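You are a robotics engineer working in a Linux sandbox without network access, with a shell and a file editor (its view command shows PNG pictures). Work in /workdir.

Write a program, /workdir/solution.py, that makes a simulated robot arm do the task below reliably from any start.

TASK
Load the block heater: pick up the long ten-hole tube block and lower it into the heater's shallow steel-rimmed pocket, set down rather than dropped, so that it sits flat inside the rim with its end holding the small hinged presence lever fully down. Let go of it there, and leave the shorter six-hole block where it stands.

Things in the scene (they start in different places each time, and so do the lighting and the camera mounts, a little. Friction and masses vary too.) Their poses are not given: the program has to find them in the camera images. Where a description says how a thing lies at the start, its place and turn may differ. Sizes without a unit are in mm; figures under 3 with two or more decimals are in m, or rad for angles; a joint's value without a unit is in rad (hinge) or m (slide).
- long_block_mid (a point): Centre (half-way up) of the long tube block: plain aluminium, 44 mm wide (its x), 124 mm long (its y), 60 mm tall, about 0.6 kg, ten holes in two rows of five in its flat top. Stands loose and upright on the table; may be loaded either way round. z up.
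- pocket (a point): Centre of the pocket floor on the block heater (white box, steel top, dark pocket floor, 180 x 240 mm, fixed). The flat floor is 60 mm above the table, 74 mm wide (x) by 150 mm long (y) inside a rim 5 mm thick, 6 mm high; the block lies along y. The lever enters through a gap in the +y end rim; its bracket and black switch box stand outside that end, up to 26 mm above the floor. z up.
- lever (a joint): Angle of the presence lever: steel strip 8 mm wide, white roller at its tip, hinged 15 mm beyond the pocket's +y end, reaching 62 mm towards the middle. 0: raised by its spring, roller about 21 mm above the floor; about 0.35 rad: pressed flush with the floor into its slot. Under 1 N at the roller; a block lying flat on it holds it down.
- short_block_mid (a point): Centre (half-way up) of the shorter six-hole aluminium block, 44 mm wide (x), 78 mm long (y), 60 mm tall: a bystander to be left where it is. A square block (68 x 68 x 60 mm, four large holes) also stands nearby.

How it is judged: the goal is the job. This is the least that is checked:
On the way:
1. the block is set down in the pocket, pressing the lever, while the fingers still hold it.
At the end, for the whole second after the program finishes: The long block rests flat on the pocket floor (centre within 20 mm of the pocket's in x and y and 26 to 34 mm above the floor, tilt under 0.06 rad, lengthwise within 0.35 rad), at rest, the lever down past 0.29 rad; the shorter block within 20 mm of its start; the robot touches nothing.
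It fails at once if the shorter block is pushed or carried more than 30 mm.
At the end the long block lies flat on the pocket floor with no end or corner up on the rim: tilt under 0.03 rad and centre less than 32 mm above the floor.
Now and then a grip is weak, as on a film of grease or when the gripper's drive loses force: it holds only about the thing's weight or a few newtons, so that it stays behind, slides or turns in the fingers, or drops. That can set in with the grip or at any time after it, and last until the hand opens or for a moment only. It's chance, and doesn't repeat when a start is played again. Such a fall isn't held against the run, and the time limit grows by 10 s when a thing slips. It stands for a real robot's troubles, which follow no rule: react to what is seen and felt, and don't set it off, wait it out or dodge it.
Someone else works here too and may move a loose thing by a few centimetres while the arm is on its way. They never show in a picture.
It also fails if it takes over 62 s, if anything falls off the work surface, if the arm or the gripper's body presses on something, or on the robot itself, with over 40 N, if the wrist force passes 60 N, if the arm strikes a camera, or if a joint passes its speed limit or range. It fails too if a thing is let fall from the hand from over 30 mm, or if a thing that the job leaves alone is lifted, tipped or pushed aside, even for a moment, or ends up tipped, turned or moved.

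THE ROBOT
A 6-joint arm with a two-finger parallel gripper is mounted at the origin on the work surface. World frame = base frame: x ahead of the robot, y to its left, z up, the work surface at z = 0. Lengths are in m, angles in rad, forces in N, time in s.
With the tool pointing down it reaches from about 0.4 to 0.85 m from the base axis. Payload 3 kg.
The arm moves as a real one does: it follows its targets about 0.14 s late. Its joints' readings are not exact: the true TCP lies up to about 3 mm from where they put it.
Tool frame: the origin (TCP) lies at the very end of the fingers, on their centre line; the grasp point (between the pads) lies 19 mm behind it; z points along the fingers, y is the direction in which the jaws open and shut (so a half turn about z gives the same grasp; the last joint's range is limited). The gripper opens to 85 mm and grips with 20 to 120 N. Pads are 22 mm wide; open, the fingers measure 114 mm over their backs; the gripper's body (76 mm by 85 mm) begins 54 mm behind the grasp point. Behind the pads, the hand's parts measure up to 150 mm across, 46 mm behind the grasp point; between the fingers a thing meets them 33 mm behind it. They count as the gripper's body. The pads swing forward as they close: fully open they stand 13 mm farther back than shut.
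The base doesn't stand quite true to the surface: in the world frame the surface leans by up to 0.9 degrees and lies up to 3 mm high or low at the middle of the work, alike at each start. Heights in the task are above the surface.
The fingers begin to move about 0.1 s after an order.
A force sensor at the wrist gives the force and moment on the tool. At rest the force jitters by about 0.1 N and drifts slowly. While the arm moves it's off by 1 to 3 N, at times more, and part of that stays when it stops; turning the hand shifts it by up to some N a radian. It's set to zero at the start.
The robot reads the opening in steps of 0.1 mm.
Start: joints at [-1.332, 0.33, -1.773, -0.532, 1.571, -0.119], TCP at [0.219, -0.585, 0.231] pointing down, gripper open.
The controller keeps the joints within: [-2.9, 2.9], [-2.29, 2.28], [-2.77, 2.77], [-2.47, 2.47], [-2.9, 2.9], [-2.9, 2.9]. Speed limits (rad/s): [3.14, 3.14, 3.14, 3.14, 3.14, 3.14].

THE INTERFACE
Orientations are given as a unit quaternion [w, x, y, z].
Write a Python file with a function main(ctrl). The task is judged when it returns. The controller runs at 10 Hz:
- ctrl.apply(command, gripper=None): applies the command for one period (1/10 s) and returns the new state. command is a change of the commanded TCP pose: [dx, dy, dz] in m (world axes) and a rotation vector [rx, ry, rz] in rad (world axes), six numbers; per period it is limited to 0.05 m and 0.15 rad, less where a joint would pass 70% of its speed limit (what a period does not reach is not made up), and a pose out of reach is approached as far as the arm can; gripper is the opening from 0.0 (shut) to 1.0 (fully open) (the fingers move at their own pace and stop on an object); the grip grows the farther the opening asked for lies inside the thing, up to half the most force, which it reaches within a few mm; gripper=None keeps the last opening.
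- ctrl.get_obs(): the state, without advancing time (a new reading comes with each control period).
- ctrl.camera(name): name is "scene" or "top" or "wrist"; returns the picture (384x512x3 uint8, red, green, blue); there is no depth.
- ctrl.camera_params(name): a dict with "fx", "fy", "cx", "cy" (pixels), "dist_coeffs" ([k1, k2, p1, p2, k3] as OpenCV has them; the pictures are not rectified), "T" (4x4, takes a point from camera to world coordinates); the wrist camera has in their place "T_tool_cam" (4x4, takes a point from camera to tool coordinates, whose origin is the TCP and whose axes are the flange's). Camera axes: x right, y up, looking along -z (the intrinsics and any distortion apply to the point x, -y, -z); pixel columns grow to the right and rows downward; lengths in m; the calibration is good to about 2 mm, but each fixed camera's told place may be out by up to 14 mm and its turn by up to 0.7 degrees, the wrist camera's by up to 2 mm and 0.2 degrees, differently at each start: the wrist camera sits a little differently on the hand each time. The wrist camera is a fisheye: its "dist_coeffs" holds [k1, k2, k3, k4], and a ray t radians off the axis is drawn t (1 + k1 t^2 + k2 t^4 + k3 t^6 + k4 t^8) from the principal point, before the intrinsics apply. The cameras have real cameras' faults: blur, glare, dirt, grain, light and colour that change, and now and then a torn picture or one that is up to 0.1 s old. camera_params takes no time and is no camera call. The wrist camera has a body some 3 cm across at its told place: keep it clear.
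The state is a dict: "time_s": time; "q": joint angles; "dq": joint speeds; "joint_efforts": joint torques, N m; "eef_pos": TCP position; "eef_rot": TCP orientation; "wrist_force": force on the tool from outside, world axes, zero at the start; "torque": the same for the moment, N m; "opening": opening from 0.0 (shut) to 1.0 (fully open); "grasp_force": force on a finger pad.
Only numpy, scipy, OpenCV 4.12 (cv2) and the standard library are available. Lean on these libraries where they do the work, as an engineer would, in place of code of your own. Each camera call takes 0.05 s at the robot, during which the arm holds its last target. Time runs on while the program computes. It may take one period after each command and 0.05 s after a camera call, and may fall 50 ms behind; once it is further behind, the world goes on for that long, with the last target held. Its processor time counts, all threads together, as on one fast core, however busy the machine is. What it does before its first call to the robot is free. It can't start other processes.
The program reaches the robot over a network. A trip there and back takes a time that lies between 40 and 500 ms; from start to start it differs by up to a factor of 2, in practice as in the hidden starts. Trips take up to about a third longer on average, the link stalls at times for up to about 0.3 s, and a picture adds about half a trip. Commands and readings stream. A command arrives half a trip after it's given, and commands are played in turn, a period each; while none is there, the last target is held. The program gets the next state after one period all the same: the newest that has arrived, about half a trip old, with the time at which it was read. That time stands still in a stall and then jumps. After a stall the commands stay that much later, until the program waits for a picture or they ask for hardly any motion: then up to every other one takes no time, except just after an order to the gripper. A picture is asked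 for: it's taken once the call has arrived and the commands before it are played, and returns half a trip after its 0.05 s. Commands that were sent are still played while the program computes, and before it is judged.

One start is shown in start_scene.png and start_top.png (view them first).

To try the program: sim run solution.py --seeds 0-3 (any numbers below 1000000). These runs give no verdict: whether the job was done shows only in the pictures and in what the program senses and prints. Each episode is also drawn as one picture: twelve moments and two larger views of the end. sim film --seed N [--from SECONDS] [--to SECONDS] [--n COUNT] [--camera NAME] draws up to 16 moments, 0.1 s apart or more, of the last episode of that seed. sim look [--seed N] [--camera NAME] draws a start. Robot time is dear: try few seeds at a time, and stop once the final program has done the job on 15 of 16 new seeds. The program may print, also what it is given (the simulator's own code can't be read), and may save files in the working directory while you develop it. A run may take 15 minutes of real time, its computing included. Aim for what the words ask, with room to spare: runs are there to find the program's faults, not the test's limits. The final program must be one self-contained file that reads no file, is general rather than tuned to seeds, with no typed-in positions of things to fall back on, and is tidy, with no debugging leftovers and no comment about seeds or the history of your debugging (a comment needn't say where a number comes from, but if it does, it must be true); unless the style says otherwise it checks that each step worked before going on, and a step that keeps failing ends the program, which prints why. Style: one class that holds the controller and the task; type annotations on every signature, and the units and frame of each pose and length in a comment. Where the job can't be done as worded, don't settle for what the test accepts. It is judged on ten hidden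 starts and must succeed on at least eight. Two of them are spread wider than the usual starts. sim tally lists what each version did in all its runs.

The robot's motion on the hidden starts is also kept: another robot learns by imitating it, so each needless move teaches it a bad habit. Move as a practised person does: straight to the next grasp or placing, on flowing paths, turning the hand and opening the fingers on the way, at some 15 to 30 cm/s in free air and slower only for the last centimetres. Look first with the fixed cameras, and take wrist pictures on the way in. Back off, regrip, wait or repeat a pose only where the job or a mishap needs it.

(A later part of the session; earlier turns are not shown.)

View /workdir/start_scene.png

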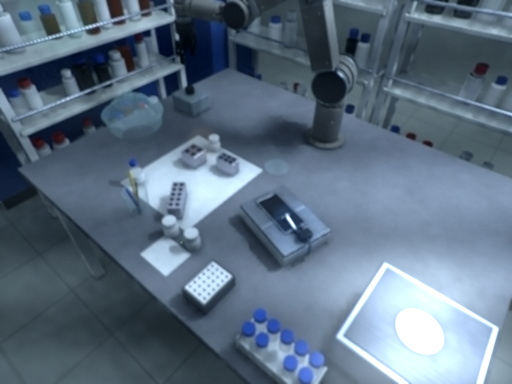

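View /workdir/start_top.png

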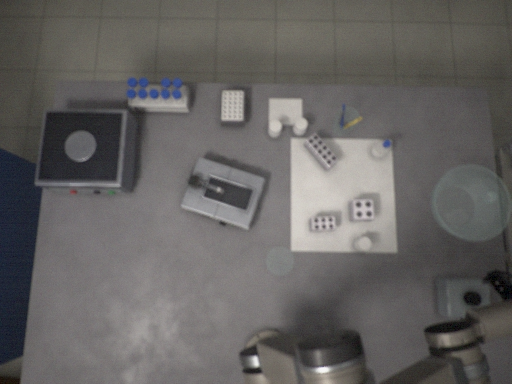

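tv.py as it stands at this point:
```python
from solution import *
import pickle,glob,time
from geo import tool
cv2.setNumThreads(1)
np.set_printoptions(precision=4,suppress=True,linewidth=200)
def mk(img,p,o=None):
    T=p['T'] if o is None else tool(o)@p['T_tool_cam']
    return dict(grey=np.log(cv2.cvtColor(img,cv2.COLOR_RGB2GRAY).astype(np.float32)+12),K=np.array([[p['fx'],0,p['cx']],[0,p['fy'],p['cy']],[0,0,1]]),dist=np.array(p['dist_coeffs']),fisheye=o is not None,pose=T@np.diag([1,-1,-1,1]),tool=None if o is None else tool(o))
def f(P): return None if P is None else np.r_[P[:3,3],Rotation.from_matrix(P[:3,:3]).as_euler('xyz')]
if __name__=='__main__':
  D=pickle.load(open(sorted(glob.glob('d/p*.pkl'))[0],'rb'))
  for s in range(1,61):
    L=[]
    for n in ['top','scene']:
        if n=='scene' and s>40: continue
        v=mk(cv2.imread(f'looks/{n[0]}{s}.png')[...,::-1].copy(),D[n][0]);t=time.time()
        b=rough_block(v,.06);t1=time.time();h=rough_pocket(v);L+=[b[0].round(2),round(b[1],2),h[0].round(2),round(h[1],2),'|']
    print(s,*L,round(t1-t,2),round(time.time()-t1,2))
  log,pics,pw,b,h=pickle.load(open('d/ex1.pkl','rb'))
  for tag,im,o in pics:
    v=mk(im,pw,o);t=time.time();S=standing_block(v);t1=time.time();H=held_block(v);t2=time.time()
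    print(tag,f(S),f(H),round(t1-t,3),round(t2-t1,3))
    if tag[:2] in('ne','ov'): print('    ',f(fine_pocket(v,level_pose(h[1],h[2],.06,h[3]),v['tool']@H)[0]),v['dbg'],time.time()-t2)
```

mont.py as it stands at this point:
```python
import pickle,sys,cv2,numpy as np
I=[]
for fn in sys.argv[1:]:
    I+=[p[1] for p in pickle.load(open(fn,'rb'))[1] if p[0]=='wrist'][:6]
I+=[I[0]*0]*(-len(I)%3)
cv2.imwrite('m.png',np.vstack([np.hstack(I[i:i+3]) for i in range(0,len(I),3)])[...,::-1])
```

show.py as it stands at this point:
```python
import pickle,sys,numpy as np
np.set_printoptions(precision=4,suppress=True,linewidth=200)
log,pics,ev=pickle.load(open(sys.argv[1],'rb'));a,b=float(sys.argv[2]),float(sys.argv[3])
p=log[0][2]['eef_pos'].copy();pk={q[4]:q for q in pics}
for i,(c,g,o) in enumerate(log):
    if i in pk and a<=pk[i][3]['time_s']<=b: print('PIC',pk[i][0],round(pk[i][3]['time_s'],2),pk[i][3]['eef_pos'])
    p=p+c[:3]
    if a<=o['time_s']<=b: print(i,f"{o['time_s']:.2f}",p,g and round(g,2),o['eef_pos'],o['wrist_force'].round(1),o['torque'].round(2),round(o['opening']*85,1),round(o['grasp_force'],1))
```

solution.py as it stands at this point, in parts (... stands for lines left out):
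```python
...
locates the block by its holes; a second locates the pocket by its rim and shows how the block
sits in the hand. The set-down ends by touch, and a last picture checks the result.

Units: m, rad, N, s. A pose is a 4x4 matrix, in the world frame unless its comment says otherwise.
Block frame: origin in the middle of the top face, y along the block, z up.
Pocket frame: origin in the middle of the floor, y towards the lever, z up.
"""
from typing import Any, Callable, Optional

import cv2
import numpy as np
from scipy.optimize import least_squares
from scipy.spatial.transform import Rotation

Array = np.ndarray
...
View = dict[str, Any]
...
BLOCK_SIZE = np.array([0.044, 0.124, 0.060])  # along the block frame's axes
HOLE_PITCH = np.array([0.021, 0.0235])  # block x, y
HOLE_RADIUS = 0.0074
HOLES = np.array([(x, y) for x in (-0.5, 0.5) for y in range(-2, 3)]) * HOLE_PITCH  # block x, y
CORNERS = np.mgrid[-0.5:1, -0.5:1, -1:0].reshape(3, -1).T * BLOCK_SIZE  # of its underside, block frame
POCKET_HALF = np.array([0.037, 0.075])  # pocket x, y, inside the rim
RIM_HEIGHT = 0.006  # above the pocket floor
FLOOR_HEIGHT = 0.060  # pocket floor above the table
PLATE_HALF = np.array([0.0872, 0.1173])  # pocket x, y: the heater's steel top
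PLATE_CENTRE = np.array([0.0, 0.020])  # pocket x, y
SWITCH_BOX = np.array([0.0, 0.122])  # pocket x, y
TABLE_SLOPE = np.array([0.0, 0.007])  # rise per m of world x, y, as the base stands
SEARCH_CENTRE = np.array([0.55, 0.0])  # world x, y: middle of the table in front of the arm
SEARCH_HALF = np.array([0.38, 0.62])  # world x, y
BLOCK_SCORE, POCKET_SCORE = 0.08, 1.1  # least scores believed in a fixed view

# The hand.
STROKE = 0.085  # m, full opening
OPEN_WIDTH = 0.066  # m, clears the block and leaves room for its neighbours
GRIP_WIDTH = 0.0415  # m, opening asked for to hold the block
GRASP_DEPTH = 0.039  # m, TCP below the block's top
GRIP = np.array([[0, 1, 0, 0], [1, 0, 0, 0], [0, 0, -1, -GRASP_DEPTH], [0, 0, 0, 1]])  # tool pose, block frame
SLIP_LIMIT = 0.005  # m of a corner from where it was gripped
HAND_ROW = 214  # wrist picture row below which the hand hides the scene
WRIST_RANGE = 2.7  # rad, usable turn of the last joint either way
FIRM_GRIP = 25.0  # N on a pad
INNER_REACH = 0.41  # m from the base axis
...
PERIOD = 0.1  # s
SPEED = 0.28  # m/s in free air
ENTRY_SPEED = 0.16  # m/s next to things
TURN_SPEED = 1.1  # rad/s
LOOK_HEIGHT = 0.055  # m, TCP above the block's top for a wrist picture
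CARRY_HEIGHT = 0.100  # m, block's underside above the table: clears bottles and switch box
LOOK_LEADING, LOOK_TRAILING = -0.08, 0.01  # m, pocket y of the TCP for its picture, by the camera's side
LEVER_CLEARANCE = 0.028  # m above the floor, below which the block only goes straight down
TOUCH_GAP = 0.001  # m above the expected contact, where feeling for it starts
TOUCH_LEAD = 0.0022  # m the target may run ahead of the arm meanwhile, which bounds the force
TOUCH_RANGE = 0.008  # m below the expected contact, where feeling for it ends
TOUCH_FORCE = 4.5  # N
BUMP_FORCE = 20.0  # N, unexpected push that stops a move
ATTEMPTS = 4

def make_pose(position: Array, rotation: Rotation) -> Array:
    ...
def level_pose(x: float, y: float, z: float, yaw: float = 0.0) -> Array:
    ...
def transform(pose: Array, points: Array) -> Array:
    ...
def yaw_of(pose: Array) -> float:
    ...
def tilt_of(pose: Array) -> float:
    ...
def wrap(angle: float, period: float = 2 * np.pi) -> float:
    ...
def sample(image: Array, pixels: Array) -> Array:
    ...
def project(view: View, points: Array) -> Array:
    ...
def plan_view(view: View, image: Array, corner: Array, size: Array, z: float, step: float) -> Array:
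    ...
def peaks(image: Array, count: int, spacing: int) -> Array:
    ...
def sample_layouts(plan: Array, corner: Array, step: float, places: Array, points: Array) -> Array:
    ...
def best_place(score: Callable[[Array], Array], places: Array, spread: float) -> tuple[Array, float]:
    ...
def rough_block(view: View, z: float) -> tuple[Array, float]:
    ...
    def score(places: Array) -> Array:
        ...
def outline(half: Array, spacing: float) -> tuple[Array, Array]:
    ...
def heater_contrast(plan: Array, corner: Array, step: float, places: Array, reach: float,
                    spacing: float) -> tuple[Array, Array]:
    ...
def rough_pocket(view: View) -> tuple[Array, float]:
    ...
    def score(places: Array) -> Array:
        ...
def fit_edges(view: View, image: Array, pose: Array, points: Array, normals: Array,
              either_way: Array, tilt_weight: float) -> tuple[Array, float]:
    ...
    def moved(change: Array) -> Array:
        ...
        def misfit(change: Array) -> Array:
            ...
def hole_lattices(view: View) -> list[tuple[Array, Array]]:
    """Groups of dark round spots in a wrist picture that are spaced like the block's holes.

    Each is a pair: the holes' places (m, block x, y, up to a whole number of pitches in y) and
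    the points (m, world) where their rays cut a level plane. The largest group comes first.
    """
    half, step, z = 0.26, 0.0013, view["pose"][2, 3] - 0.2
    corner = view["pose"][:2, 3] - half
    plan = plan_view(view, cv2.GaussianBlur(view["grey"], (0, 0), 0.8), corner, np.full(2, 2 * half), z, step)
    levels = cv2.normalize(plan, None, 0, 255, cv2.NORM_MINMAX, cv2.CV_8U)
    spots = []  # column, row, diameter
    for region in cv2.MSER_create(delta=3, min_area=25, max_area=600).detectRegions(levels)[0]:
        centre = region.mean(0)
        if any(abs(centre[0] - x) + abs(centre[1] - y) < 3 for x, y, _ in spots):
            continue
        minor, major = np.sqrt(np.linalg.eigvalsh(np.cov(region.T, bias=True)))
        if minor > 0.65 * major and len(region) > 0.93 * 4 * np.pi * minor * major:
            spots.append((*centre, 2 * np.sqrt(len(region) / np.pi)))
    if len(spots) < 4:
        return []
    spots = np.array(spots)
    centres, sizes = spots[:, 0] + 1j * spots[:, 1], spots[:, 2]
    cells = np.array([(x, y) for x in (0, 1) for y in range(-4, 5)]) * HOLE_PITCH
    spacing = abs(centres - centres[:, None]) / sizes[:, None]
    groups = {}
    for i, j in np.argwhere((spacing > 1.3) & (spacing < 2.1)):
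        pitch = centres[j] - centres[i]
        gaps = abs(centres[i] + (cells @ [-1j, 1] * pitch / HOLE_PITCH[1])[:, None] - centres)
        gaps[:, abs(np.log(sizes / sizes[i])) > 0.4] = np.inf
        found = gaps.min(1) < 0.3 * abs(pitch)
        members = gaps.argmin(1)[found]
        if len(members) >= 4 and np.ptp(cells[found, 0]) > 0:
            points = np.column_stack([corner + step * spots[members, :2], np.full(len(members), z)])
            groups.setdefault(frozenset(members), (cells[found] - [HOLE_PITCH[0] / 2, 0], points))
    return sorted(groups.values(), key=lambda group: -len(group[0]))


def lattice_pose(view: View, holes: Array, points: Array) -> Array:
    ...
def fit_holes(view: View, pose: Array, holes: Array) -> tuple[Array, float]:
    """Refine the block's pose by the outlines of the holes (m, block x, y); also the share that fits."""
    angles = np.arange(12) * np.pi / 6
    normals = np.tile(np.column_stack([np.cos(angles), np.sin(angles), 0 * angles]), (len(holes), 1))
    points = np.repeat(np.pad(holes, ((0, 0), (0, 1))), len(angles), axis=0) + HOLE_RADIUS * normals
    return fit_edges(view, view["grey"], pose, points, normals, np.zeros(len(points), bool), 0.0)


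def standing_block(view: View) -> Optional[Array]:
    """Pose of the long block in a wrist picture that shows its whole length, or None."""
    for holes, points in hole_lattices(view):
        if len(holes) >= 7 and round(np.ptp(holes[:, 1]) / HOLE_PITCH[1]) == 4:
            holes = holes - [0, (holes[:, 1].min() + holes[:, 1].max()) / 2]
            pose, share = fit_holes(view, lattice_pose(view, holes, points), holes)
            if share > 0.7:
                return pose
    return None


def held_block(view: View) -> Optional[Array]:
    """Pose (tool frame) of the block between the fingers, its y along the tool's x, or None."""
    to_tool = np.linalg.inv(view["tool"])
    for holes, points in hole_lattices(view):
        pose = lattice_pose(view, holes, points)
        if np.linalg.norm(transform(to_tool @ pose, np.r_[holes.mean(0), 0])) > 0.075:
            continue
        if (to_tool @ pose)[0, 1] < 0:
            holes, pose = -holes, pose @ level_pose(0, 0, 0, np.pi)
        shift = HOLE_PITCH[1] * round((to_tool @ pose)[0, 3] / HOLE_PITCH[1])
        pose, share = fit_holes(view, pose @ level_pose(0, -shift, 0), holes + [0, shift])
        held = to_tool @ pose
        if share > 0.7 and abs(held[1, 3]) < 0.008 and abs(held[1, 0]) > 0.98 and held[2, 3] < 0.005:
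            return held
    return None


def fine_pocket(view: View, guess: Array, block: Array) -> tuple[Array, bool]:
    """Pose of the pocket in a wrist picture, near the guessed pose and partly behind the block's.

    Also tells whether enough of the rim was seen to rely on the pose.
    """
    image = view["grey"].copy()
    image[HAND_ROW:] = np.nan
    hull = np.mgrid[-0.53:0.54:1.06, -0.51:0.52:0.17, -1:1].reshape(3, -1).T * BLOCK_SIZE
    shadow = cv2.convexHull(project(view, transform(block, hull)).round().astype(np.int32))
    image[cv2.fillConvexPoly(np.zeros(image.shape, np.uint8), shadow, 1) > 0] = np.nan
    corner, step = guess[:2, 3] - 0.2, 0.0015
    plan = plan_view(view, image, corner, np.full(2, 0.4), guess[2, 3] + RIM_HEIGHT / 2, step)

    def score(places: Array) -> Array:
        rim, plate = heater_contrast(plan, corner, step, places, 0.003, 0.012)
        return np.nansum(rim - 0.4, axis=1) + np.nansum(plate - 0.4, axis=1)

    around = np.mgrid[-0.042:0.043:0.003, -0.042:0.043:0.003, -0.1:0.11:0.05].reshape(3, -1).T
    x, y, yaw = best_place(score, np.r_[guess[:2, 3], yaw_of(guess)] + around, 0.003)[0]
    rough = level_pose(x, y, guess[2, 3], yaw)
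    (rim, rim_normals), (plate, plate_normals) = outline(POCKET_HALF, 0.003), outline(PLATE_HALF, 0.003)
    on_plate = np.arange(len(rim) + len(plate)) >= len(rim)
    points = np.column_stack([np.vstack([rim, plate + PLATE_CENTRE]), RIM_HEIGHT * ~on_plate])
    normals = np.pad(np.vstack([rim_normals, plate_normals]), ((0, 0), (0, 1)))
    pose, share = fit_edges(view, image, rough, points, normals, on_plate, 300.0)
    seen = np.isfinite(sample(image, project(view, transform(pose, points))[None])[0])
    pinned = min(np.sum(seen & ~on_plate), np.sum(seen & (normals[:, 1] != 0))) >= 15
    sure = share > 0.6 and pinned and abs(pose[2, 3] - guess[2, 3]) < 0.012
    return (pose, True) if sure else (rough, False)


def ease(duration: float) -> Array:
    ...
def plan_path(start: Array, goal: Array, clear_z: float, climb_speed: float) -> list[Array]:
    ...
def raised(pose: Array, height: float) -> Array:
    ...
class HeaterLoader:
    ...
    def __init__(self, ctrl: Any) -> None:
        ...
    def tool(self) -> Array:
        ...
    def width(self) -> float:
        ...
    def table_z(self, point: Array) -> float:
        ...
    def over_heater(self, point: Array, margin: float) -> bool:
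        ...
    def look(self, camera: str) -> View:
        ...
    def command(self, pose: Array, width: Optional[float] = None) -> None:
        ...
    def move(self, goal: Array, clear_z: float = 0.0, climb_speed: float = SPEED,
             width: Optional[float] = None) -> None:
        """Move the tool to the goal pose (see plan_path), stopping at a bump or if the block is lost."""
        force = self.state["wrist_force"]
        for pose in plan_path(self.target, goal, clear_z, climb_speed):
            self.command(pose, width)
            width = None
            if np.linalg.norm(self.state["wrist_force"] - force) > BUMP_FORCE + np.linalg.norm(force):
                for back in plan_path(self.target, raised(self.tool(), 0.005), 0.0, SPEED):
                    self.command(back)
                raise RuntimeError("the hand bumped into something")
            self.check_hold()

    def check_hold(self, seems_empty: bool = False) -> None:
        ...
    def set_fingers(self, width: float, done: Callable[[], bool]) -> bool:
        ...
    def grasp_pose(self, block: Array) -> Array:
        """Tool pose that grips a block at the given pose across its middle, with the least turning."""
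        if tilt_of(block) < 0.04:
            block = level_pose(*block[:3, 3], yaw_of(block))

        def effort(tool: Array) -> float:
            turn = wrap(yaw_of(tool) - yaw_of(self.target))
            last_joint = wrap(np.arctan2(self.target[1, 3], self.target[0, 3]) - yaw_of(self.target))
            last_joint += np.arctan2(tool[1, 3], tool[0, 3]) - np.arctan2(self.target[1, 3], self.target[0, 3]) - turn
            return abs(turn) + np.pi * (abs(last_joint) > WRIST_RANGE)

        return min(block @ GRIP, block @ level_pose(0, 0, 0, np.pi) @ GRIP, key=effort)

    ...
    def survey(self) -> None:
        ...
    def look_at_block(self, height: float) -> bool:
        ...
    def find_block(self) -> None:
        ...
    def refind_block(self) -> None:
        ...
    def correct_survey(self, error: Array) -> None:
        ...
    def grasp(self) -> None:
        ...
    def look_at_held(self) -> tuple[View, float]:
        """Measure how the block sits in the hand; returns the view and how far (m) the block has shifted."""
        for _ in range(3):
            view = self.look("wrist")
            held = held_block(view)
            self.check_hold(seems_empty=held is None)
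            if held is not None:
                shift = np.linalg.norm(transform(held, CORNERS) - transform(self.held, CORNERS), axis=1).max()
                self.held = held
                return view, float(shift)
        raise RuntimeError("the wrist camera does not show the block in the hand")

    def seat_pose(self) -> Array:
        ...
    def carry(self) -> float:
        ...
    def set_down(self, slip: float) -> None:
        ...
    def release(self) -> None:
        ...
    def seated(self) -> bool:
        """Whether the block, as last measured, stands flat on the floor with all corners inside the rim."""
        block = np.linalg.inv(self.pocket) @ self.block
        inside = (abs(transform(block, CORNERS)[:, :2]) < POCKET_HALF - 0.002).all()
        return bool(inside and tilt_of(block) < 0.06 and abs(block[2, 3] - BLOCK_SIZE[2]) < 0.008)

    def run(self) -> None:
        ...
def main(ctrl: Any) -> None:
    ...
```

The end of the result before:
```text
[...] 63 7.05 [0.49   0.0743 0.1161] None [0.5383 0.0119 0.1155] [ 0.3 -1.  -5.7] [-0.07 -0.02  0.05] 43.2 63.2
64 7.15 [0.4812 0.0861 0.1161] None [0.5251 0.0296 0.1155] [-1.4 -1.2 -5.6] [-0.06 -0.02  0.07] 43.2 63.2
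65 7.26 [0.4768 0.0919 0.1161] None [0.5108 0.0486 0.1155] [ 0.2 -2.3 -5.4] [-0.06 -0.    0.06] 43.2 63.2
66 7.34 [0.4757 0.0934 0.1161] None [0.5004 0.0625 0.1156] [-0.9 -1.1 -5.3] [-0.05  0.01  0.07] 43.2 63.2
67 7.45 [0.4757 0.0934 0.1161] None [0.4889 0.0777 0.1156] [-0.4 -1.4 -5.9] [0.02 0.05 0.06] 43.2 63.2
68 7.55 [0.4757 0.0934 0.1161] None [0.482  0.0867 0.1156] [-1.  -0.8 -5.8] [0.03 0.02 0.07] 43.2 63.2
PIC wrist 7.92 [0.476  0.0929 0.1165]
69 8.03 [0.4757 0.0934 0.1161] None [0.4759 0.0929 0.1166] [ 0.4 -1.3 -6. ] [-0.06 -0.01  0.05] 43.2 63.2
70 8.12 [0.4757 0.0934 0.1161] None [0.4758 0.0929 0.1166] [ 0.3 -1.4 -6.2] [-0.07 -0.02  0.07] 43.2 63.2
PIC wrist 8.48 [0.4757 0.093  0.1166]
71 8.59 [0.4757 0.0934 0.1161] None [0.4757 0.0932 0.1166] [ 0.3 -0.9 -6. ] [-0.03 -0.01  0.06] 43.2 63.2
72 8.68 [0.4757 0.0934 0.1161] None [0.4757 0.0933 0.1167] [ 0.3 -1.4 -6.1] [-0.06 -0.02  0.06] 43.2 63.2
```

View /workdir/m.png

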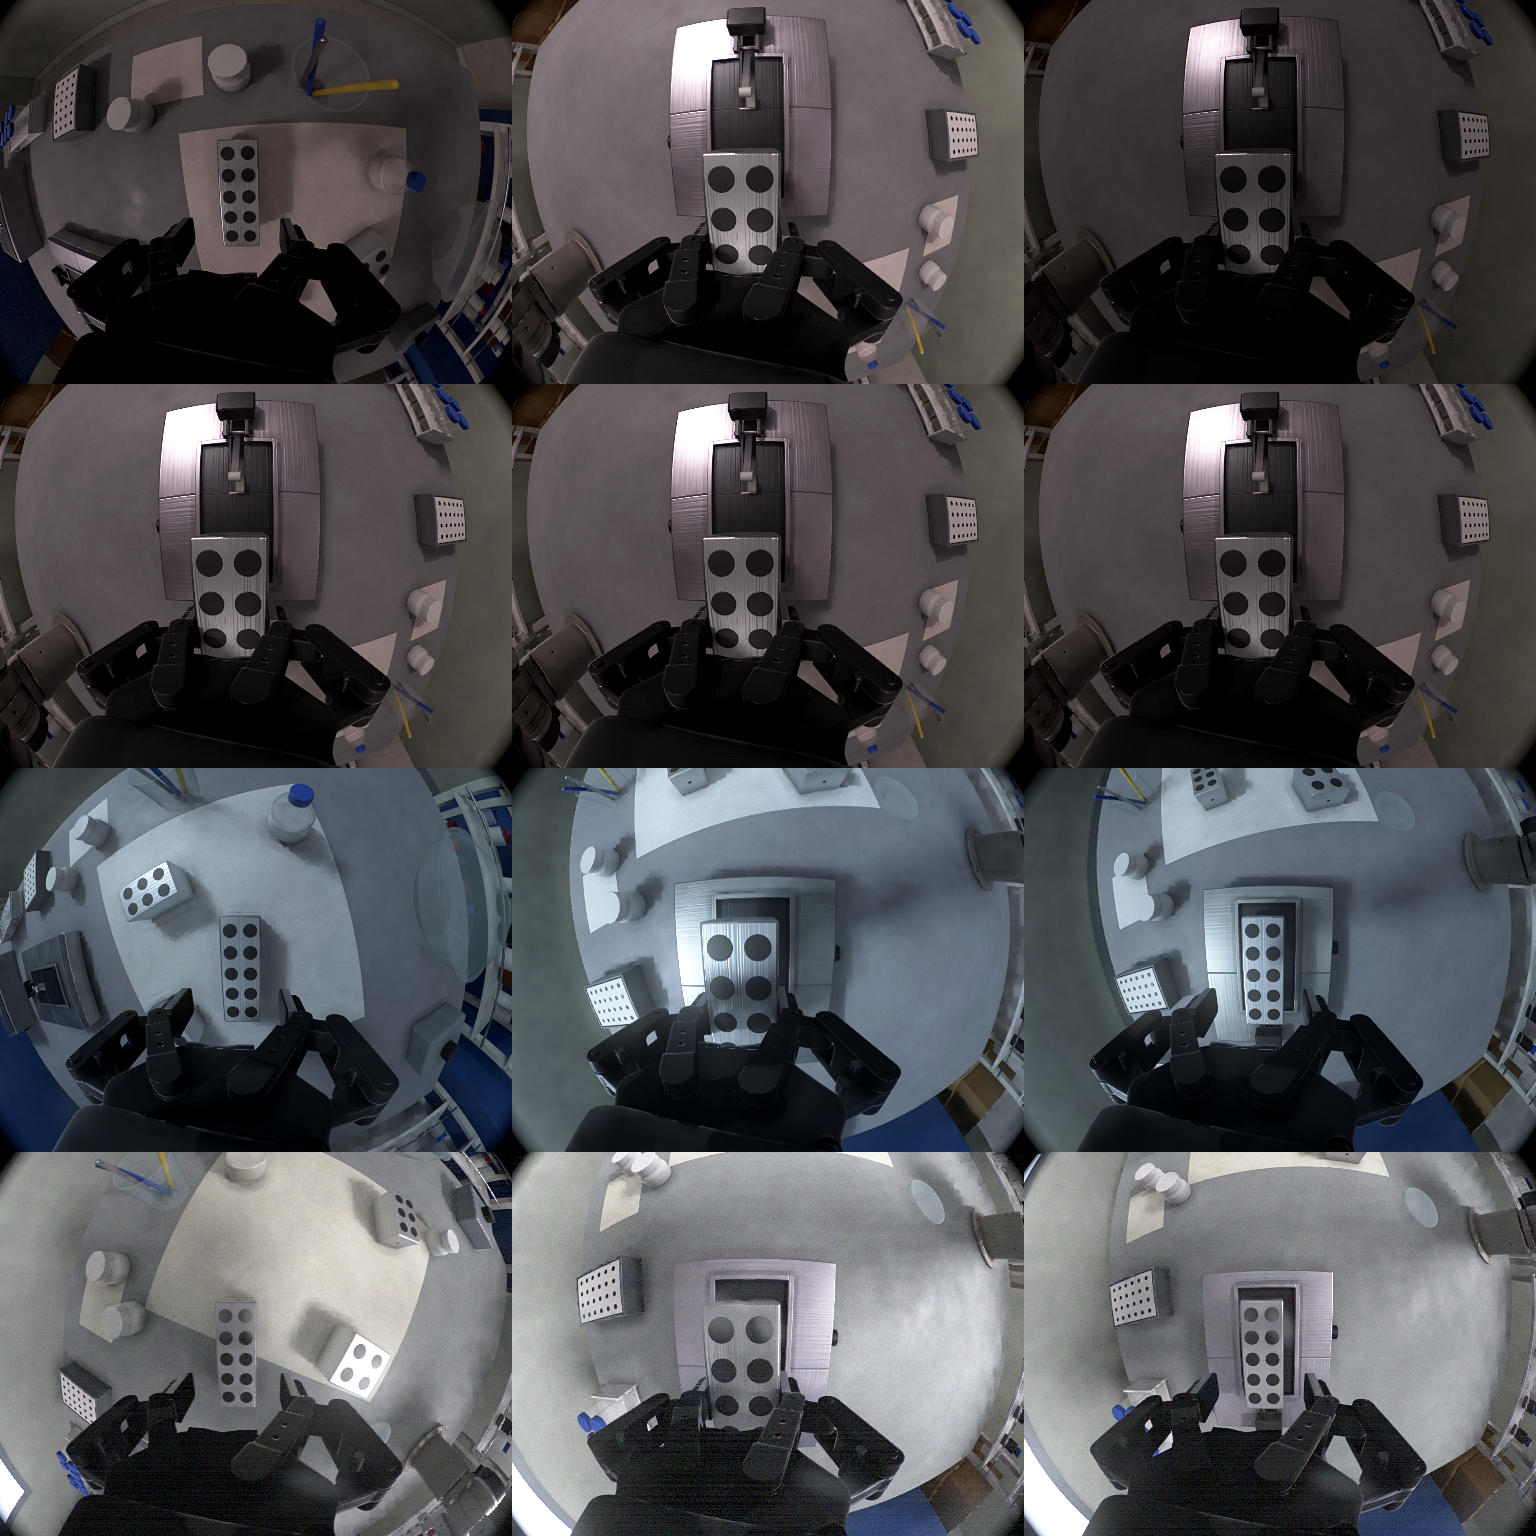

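```bash
cd /workdir; cat > t5.py <<'E'
from tv import *
log,pics,ev=pickle.load(open('d/r1799218080.pkl','rb'))
v=mk(*pics[2][1:4]);tt=np.linalg.inv(v['tool'])
for holes,pts in hole_lattices(v):
    P=lattice_pose(v,holes,pts)
    if len(holes)<8: print(len(holes),f(tt@P),fit_holes(v,P,holes)[1])
E
python3 t5.py
```

```text
4 [ 0.0351 -0.0088 -0.0398 -2.7361  0.2134  3.1105] 0.5
```

```bash
cd /workdir; python3 - <<'E'
s=open('solution.py').read()
def rep(a,b):
    global s
    assert s.count(a)==1,(s.count(a),a); s=s.replace(a,b)
def between(a,b,new):
    global s
    i=s.index(a); j=s.index(b,i); s=s[:i]+new+s[j:]
rep("groups.setdefault(frozenset(members), (cells","""key = frozenset(members), abs(pitch.real) > abs(pitch.imag)  # four holes fit either way round
            groups.setdefault(key, (cells""")
rep("max_area=600","max_area=900")
between("def standing_block","def fine_pocket",'''def standing_block(view: View) -> Optional[Array]:
    """Pose of the long block in a wrist picture that shows its whole length, or None."""
    for holes, points in hole_lattices(view):
        first, last = holes[:, 1].min(), holes[:, 1].max()
        pitches = round((last - first) / HOLE_PITCH[1])
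        if len(holes) < 6 or pitches not in (3, 4):
            continue
        # With one pair of end holes missing from the group, their outlines must tell at which end.
        for middle in (first + 2 * HOLE_PITCH[1], last - 2 * HOLE_PITCH[1])[:5 - pitches]:
            centred = holes - [0, middle]
            pose, share = fit_holes(view, lattice_pose(view, centred, points), centred if pitches == 4 else HOLES)
            if share > (0.7 if pitches == 4 else 0.9):
                return pose
    return None


def held_block(view: View, expected: Array) -> Optional[Array]:
    """Pose of the block between the fingers, or None. Both poses: tool frame, block y along tool x."""
    to_tool = np.linalg.inv(view["tool"])
    visible = HOLES[HOLES[:, 1] >= 0]

    def guesses() -> Iterator[Array]:
        yield fit_holes(view, view["tool"] @ expected, visible)[0]
        for holes, points in hole_lattices(view):
            pose = lattice_pose(view, holes, points)
            if np.linalg.norm(transform(to_tool @ pose, np.r_[holes.mean(0), 0])) < 0.075:
                pose = pose @ level_pose(0, 0, 0, np.pi * ((to_tool @ pose)[0, 1] < 0))
                yield pose @ level_pose(0, -HOLE_PITCH[1] * round((to_tool @ pose)[0, 3] / HOLE_PITCH[1]), 0)

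    for guess in guesses():
        pose, share = fit_holes(view, guess, visible)
        held = to_tool @ pose
        if share > 0.65 and abs(held[1, 3]) < 0.008 and held[1, 0] > 0.98 and held[2, 3] < 0.005:
            return held
    return None


''')
rep("Callable, Optional","Callable, Iterator, Optional")
rep("held_block(view)\n","held_block(view, self.held)\n")
rep("tilt_of(block) < 0.04","tilt_of(block) < 0.07")
rep("tilt_of(block) < 0.06","tilt_of(block) < 0.07")
rep("TOUCH_GAP = 0.001 ","TOUCH_GAP = 0.0015 ")
rep("[0.0, 0.007]","[0.0, 0.008]")
rep("""force = self.state["wrist_force"]
        for pose""","""limit = BUMP_FORCE + np.linalg.norm(self.state["wrist_force"])
        for pose""")
rep("""["wrist_force"] - force) > BUMP_FORCE + np.linalg.norm(force):""","""["wrist_force"]) > limit:""")
open('solution.py','w').write(s)
E
cat > t6.py <<'E'
from tv import *
G=np.linalg.inv(GRIP)
for fn in sorted(glob.glob('d/r*.pkl')):
    log,pics,ev=pickle.load(open(fn,'rb'))
    for p in [p for p in pics if p[0]=='wrist'][:4]:
        v=mk(*p[1:4]);t=time.time()
        if p[3]['grasp_force']>2:
            H=held_block(v,G);t=time.time()-t
            E=[held_block(v,level_pose(0,0,dz)@G@make_pose(np.zeros(3),Rotation.from_euler('x',a))) for dz,a in((.004,0),(.008,.1),(.02,-.2),(.035,0))]
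            print(fn,'held',f(H),round(t,2),[None if e is None else round(1000*abs(transform(e,CORNERS)-transform(H,CORNERS)).max(),1) for e in E])
        else: print(fn,'stand',f(standing_block(v)),round(time.time()-t,2),held_block(v,G))
E
OPENBLAS_NUM_THREADS=1 python3 t6.py
```

```text
d/r1799217815.pkl stand [ 0.4953 -0.0939  0.0531 -0.0122  0.0076 -2.0411] 0.06 None
d/r1799217815.pkl held [-0.0004  0.0011 -0.039   3.131  -0.002   1.5692] 0.03 [np.float64(0.0), np.float64(0.0), np.float64(0.0), np.float64(0.0)]
d/r1799217815.pkl stand [0.549  0.1536 0.1161 0.0037 0.0007 2.8312] 0.06 None
d/r1799217817.pkl stand [ 0.6342 -0.1139  0.0542  0.004  -0.0017  1.8521] 0.05 None
d/r1799217817.pkl held [-0.0004  0.0013 -0.0392 -3.1391  0.0005  1.5733] 0.05 [np.float64(0.0), np.float64(0.0), np.float64(0.0), np.float64(0.0)]
d/r1799217817.pkl stand [ 0.5037  0.0884  0.1171 -0.0051 -0.0024  2.826 ] 0.05 None
d/r1799217819.pkl stand [ 0.5697 -0.2834  0.0536  0.0105 -0.0006  1.0008] 0.04 None
d/r1799218070.pkl stand [ 0.5006 -0.2633  0.0535  0.0112  0.0018  1.2693] 0.05 None
d/r1799218070.pkl held [-0.0009  0.0005 -0.0389  3.1367 -0.0064  1.5739] 0.03 [np.float64(0.0), np.float64(0.0), np.float64(0.1), np.float64(0.1)]
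d/r1799218070.pkl stand [ 0.5918  0.1337  0.1176  0.0169  0.0021 -0.2147] 0.05 None
d/r1799218072.pkl stand [ 0.5861 -0.073   0.0555 -0.0139 -0.0104 -2.724 ] 0.04 None
d/r1799218072.pkl held [ 0.0003  0.0016 -0.0396 -3.1359 -0.0052  1.5721] 0.03 [np.float64(0.0), np.float64(0.0), np.float64(0.0), np.float64(0.0)]
d/r1799218072.pkl stand [ 0.6153  0.2425  0.1208 -0.0058 -0.0043  3.0471] 0.05 None
d/r1799218080.pkl stand [ 0.6612 -0.1531  0.0528  0.0103 -0.0034  1.5193] 0.05 None
d/r1799218080.pkl held [-0.0005  0.0015 -0.0393 -3.136  -0.014   1.5765] 0.03 [np.float64(0.0), np.float64(0.1), np.float64(0.0), np.float64(0.0)]
d/r1799218080.pkl held [-0.0005  0.0014 -0.0393 -3.1347 -0.0185  1.5775] 0.03 [np.float64(0.0), np.float64(0.1), np.float64(0.1), np.float64(0.1)]
d/r1799218080.pkl held [-0.0005  0.0015 -0.0393 -3.1338 -0.0162  1.577 ] 0.04 [np.float64(0.0), np.float64(0.2), np.float64(0.1), np.float64(0.1)]
```

```bash
cd /workdir; cat solution.py hook.py > dev.py; sim run dev.py --seeds 5,24,54,49,32,14 2>&1 | grep -v -e release -e survey
```

```text
seed 5: ran (13.78 s, 0.06 s of it while the program computed)
  peaks (forces smoothed over 0.04 s; joint_speed as a share of its limit): {'wrist_N': 9.36, 'joint_speed': 0.26}
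  printed:
    3.5 find_block [ 0.6612 -0.1531  0.0528  0.0104 -0.0055  1.5191]
    5.1 grasp (array([ 0.6615, -0.1536,  0.0149]), array([ 1.3,  3.8, -2.1]), 63.4, 43.2)
       guess [ 0.4894  0.1722  0.0554 -0.1723] vision [ 0.4862  0.1759  0.0567 -0.1663] True
    7.8 carry (array([ 0.4862,  0.1759,  0.0567,  0.0008,  0.0003, -0.1663]), array([-0.0005,  0.0015, -0.0394, -3.1365, -0.014 ,  1.5763]), 0.0014019387447501942)
    10.4 set_down (array([0.4857, 0.1769, 0.0775]), array([-0.5, -2. , -0. ]), 63.6, 43.2)
    12.4 find_block [ 0.4881  0.176   0.1175  0.0068  0.0082 -0.1636]
    The long block sits in the pocket.
    /workdir/d/r1822029.pkl
seed 24: ran (55.22 s, 0.25 s of it while the program computed)
  peaks (forces smoothed over 0.04 s; joint_speed as a share of its limit): {'wrist_N': 13.26, 'joint_speed': 0.43}; upsets: ['long_block was moved 35 mm at 1.7 s']
  printed:
    3.0 find_block [ 0.3432 -0.2239  0.052   0.0143 -0.0448  0.7657]
    4.7 grasp (array([ 0.3429, -0.2232,  0.0136]), array([-1.1,  2.2,  6. ]), 61.8, 43.2)
       guess [0.571  0.187  0.0553 0.012 ] vision [0.5829 0.1702 0.0562 0.0094] True
    7.9 carry (array([ 0.5829,  0.1702,  0.0562, -0.0012,  0.0023,  0.0094]), array([ 0.0017, -0.0005, -0.0395, -3.1258, -0.0117,  1.5679]), 0.0033946823918403167)
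    10.2 set_down (array([0.5827, 0.1716, 0.0768]), array([-1.1, -0.2, -0.7]), 62.7, 43.2)
    Setback: the wrist camera does not show the long block.
    21.1 find_block [ 0.5835  0.1696  0.1142 -0.0087  0.0269  0.0096]
    22.8 grasp (array([0.5834, 0.1699, 0.0761]), array([-10.6,   0.1,  32. ]), 39.7, 43.4)
       guess [0.5829 0.1702 0.0562 0.0094] vision [0.5832 0.1697 0.0561 0.0139] True
    24.2 carry (array([ 0.5832,  0.1697,  0.0561,  0.0003, -0.0006,  0.0139]), array([ 0.    , -0.0005, -0.0404, -3.1318, -0.006 ,  1.5739]), 0.002326708323350405)
    26.2 set_down (array([0.5829, 0.1696, 0.0762]), array([-0.9,  0.1, -2. ]), 63.6, 43.2)
    Setback: the wrist camera does not show the long block.
    Setback: the wrist camera does not show the long block.
    Setback: the wrist camera does not show the long block.
    Stopped: the block was not loaded in 4 attempts.
    /workdir/d/r1827143.pkl
seed 54: ran (13.7 s, 0.15 s of it while the program computed)
  peaks (forces smoothed over 0.04 s; joint_speed as a share of its limit): {'wrist_N': 14.33, 'joint_speed': 0.46}; upsets: ['long_block was moved 30 mm at 2.1 s']
  printed:
    2.9 find_block [ 0.3356 -0.2637  0.051  -0.0012 -0.0143  1.9513]
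    4.7 grasp (array([ 0.3354, -0.2626,  0.0127]), array([-0.5,  1.1,  2.4]), 61.2, 43.2)
       guess [0.4906 0.1112 0.054  0.084 ] vision [0.4964 0.129  0.0553 0.0727] True
    7.6 carry (array([ 0.4964,  0.129 ,  0.0553,  0.0006, -0.0001,  0.0727]), array([ 0.0006, -0.0001, -0.04  ,  3.1408,  0.0004,  1.5731]), 0.0012776943920128462)
    9.9 set_down (array([0.4965, 0.1294, 0.0759]), array([-1.3, -0. ,  1.3]), 62.6, 43.2)
    12.3 find_block [ 0.498   0.1287  0.1161 -0.0099 -0.0054 -3.0672]
    The long block sits in the pocket.
    /workdir/d/r1822097.pkl
seed 49: ran (13.88 s, 0.13 s of it while the program computed)
  peaks (forces smoothed over 0.04 s; joint_speed as a share of its limit): {'wrist_N': 11.76, 'joint_speed': 0.26}; upsets: ['long_block was moved 26 mm at 2.7 s']
  printed:
    3.7 find_block [ 0.6752 -0.1911  0.0525  0.015   0.02   -0.4168]
    5.4 grasp (array([ 0.6754, -0.1913,  0.0144]), array([ 1.4, -0.1,  5.1]), 63.9, 43.2)
       guess [0.64   0.1318 0.0551 0.084 ] vision [0.6326 0.1207 0.0571 0.1077] True
    8.0 carry (array([0.6326, 0.1207, 0.0571, 0.0005, 0.0026, 0.1077]), array([ 0.0012,  0.0018, -0.0406,  3.1335,  0.0025,  1.5694]), 0.0030224114560458)
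    10.3 set_down (array([0.6344, 0.1218, 0.0769]), array([-0.5,  0.2, -2.3]), 63.0, 43.2)
    12.4 find_block [ 0.6337  0.1207  0.1171  0.0105 -0.0023  0.1092]
    The long block sits in the pocket.
    /workdir/d/r1822171.pkl
seed 32: ran (14.84 s, 0.22 s of it while the program computed)
  peaks (forces smoothed over 0.04 s; joint_speed as a share of its limit): {'wrist_N': 15.4, 'joint_speed': 0.28}
  printed:
    4.0 find_block [ 0.7093 -0.1023  0.0541 -0.012  -0.0081  2.5311]
    5.8 grasp (array([ 0.7096, -0.1027,  0.0161]), array([-0.7,  0. ,  3.2]), 64.5, 43.2)
       guess [ 0.4012  0.3065  0.0574 -0.1363] vision [ 0.3976  0.296   0.0585 -0.1296] True
    9.1 carry (array([ 0.3976,  0.296 ,  0.0585, -0.0004, -0.0033, -0.1296]), array([ 0.0007,  0.0007, -0.04  ,  3.1255,  0.0043,  1.5703]), 0.002353630918255852)
    11.3 set_down (array([0.3988, 0.2964, 0.0791]), array([-1.6, -0.9,  0.7]), 64.2, 43.2)
    13.4 find_block [ 0.3993  0.2958  0.1201  0.0098  0.0045 -0.1312]
    The long block sits in the pocket.
    /workdir/d/r1824458.pkl
seed 14: ran (17.57 s, 0.14 s of it while the program computed)
  peaks (forces smoothed over 0.04 s; joint_speed as a share of its limit): {'wrist_N': 11.43, 'joint_speed': 0.29}
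  printed:
    3.3 find_block [ 0.5498 -0.229   0.0543  0.0034 -0.0036  1.0864]
    5.0 grasp (array([ 0.5502, -0.2293,  0.0165]), array([-0.1, -1.1,  2.4]), 62.4, 43.2)
    Setback: the block slipped out of the fingers.
    7.0 find_block [ 0.5482 -0.2318  0.054  -0.0063  0.0102 -2.0559]
    8.7 grasp (array([ 0.5487, -0.2326,  0.0164]), array([-0.2, -0.4,  2.7]), 63.3, 43.2)
       guess [0.6356 0.2105 0.0578 0.2967] vision [0.636  0.2071 0.0575 0.2913] True
    11.9 carry (array([ 0.636 ,  0.2071,  0.0578, -0.0012, -0.0007,  0.2913]), array([-0.001 ,  0.0016, -0.0386,  3.1409, -0.0022,  1.5737]), 0.002072304636420749)
    14.0 set_down (array([0.638 , 0.2064, 0.0798]), array([-0.8, -0.3, -1.7]), 63.0, 43.2)
    16.2 find_block [ 0.6373  0.2069  0.1187  0.001  -0.0083  0.2888]
    The long block sits in the pocket.
    /workdir/d/r1825945.pkl
seed 5 drawn, picture: /workdir/pics/film_16_5.png
seed 14 drawn, picture: /workdir/pics/film_16_14.png
seed 24 drawn, picture: /workdir/pics/film_16_24.png
seed 32 drawn, picture: /workdir/pics/film_16_32.png
seed 49 drawn, picture: /workdir/pics/film_16_49.png
seed 54 drawn, picture: /workdir/pics/film_16_54.png
6 run
```

```bash
cd /workdir; python3 mont.py d/r1827143.pkl d/r1822097.pkl d/r1822171.pkl; cat > t5.py <<'E'
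from tv import *
log,pics,ev=pickle.load(open('d/r1827143.pkl','rb'))
for p in pics[3:9]:
  if p[0]!='wrist': continue
  v=mk(*p[1:4]);print(p[3]['time_s'])
  for holes,pts in hole_lattices(v)[:6]:
    P=lattice_pose(v,holes,pts); print(len(holes),np.ptp(holes[:,1]),f(P),fit_holes(v,P,holes)[1])
E
python3 t5.py; python3 show.py d/r1822097.pkl 2 6.3
```

View /workdir/m.png

```text
12.225
4 0.0235 [ 0.5938  0.1324  0.1291  0.5043 -0.126   1.5957] 0.6666666666666666
4 0.0235 [ 0.5845  0.1221  0.121  -0.0837 -0.0367  0.0076] 1.0
13.525
6 0.047 [ 0.6591 -0.1989  0.0558 -0.0062 -0.0173  0.0439] 1.0
4 0.0235 [ 0.5842  0.122   0.1228 -0.1697 -0.0299  0.0108] 1.0
4 0.0235 [ 0.5934  0.1322  0.1339  0.5246 -0.0929  1.5926] 0.9166666666666666
4 0.0235 [ 0.6548 -0.2114  0.0278 -0.1116 -0.3217 -1.5998] 1.0
4 0.0235 [ 0.6515 -0.1791  0.0364 -0.1392 -0.3089 -1.601 ] 0.9583333333333334
15.1667
4 0.0235 [ 0.5928  0.1338  0.1272  0.5492 -0.1098  1.586 ] 0.6875
4 0.0235 [ 0.5834  0.1235  0.1173 -0.0753 -0.0198  0.0062] 1.0
16.4667
5 0.047 [ 0.5849  0.1219  0.1214 -0.0043 -0.1406  0.0046] 0.9666666666666667
5 0.047 [ 0.6594 -0.177   0.0552  0.0157 -0.0131  0.0377] 1.0
4 0.0235 [ 0.5934  0.1319  0.1436  0.6034 -0.0891  1.5781] 0.7916666666666666
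4 0.0235 [ 0.6535 -0.1836  0.0329 -0.1353 -0.2926 -1.6143] 0.9583333333333334
16 2.06 [ 0.3584 -0.2614  0.1182] None [ 0.3196 -0.3526  0.1497] [-0.5  0.8 -0.2] [0.03 0.01 0.03] 66.0 0.0
17 2.16 [ 0.3616 -0.254   0.1157] None [ 0.3289 -0.332   0.144 ] [-1.9  0.7 -0.1] [0.03 0.03 0.04] 66.0 0.0
18 2.26 [ 0.3624 -0.2521  0.115 ] None [ 0.3383 -0.3123  0.139 ] [-0.9  1.3  0.5] [0.02 0.02 0.05] 66.0 0.0
19 2.36 [ 0.3624 -0.2521  0.115 ] None [ 0.3472 -0.292   0.1321] [-1.2  1.6 -0.1] [0.04 0.01 0.04] 66.0 0.0
20 2.47 [ 0.3624 -0.2521  0.115 ] None [ 0.3551 -0.2736  0.1257] [-0.9  1.9 -0.5] [ 0.08 -0.    0.06] 66.0 0.0
PIC wrist 2.92 [ 0.3626 -0.2532  0.1168]
21 3.05 [ 0.3613 -0.2526  0.1138] None [ 0.3626 -0.2527  0.1162] [-0.6  1.1 -0.1] [0.02 0.04 0.05] 66.0 0.0
22 3.12 [ 0.3568 -0.2545  0.1089] None [ 0.3626 -0.2525  0.116 ] [-0.7  1.   0. ] [0.03 0.03 0.05] 66.0 0.0
23 3.26 [ 0.349  -0.2579  0.0991] None [ 0.3626 -0.2523  0.1157] [-0.6  1.   0.1] [0.04 0.01 0.05] 66.0 0.0
24 3.37 [ 0.3412 -0.2613  0.0856] None [ 0.3625 -0.2522  0.1154] [-0.5  1.   0.1] [0.02 0.02 0.06] 66.0 0.0
25 3.47 [ 0.3367 -0.2632  0.0709] None [ 0.3619 -0.2516  0.1138] [-0.5  0.4  0.6] [0.02 0.01 0.07] 66.0 0.0
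26 3.57 [ 0.3356 -0.2637  0.0562] None [ 0.3586 -0.2524  0.1093] [-0.1  1.5  0.2] [ 0.04 -0.02  0.06] 66.0 0.0
27 3.67 [ 0.3356 -0.2637  0.0415] None [ 0.3525 -0.2552  0.1009] [-0.1  1.6  0. ] [0.03 0.   0.06] 66.0 0.0
28 3.76 [ 0.3356 -0.2637  0.028 ] None [ 0.3463 -0.258   0.09  ] [-0.8  1.3  0.1] [0.03 0.02 0.05] 66.0 0.0
29 3.83 [ 0.3356 -0.2637  0.0182] None [ 0.3423 -0.2599  0.0798] [-1.2  0.7  0.1] [0.01 0.04 0.04] 66.0 0.0
30 3.98 [ 0.3356 -0.2637  0.0133] None [ 0.3386 -0.2615  0.0595] [-0.2  1.2 -0.5] [0.03 0.03 0.06] 66.0 0.0
31 4.07 [ 0.3356 -0.2637  0.0121] None [ 0.338  -0.2618  0.0464] [ 0.3  0.8 -0.5] [0.02 0.01 0.04] 66.0 0.0
32 4.17 [ 0.3356 -0.2637  0.0121] 0.49 [ 0.3372 -0.2613  0.0329] [-0.8  0.9  0.5] [0.03 0.01 0.07] 66.0 0.0
33 4.25 [ 0.3356 -0.2637  0.0121] None [ 0.3361 -0.2603  0.0235] [-0.5  0.9  0. ] [0.03 0.02 0.06] 66.0 0.0
34 4.35 [ 0.3356 -0.2637  0.0121] None [ 0.335  -0.2591  0.016 ] [-0.9  1.3 -0.5] [0.03 0.02 0.05] 66.0 0.0
35 4.46 [ 0.3356 -0.2637  0.0121] None [ 0.3345 -0.2595  0.0126] [-0.9  1.2 -0.2] [0.03 0.01 0.04] 66.0 0.0
36 4.58 [ 0.3356 -0.2637  0.0121] None [ 0.335  -0.2614  0.0122] [-0.6  1.4 -0.1] [0.05 0.01 0.08] 50.5 0.0
37 4.66 [ 0.3356 -0.2637  0.0121] None [ 0.3354 -0.2626  0.0127] [-0.5  1.1  2.4] [0.18 0.05 0.06] 43.2 61.2
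38 4.77 [ 0.3356 -0.2637  0.0142] None [ 0.3354 -0.2628  0.0126] [-0.5  3.5  8.8] [0.7  0.16 0.05] 43.2 62.1
39 4.86 [ 0.3356 -0.2637  0.0228] None [ 0.3354 -0.2628  0.0126] [-0.5  3.6  9.2] [0.72 0.17 0.05] 43.2 62.1
40 4.95 [ 0.3356 -0.2637  0.04  ] None [ 0.3354 -0.2628  0.0126] [-0.5  3.5  9.4] [0.72 0.18 0.06] 43.2 62.1
41 5.06 [ 0.3356 -0.2637  0.0636] None [ 0.3354 -0.2628  0.0126] [-0.6  3.5  9.4] [0.72 0.17 0.06] 43.3 62.1
42 5.17 [ 0.3364 -0.2615  0.0872] None [ 0.3356 -0.263   0.0133] [ 0.2  0.8 -5.7] [-0.03 -0.09  0.08] 43.2 61.8
43 5.26 [ 0.3399 -0.253   0.1043] None [ 0.3361 -0.2636  0.0183] [-1.   1.1 -7.7] [0.07 0.05 0.05] 43.2 61.8
44 5.37 [ 0.3467 -0.2359  0.1129] None [ 0.3378 -0.2655  0.0329] [-0.3  1.1 -6.3] [ 0.03 -0.    0.06] 43.2 61.8
45 5.42 [ 0.3561 -0.2124  0.1151] None [ 0.3384 -0.2661  0.044 ] [-0.5  1.2 -6.4] [0.02 0.   0.07] 43.2 61.8
46 5.57 [ 0.3664 -0.1867  0.1151] None [ 0.3366 -0.2642  0.0736] [-0.6  1.1 -4.3] [0.01 0.02 0.05] 43.2 61.8
47 5.65 [ 0.377  -0.1612  0.1151] None [ 0.3362 -0.2596  0.089 ] [-1.6  0.3 -3.9] [-0.09  0.11  0.04] 43.2 61.8
48 5.77 [ 0.387  -0.1354  0.1151] None [ 0.3421 -0.246   0.1049] [-1.3  0.9 -4.2] [-0.04  0.11  0.03] 43.2 61.9
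49 5.85 [ 0.3972 -0.1097  0.1151] None [ 0.3508 -0.2322  0.1124] [-0.5 -0.4 -3.3] [-0.13 -0.05  0.06] 43.2 61.9
50 5.97 [ 0.4075 -0.0841  0.1151] None [ 0.363  -0.2057  0.1158] [-0.8  0.4 -4.9] [0.03 0.04 0.05] 43.2 61.9
51 6.07 [ 0.4178 -0.0584  0.1151] None [ 0.3735 -0.1806  0.1163] [-0.2  0.3 -5.1] [0.02 0.03 0.05] 43.2 61.9
52 6.15 [ 0.4281 -0.0328  0.1151] None [ 0.3822 -0.1593  0.1164] [ 0.4  0.5 -4.4] [0.04 0.04 0.04] 43.2 61.9
53 6.27 [ 0.4384 -0.0071  0.1151] None [ 0.3933 -0.1287  0.1161] [ 0.9  1.3 -4.6] [ 0.03 -0.03  0.05] 43.2 61.9
```

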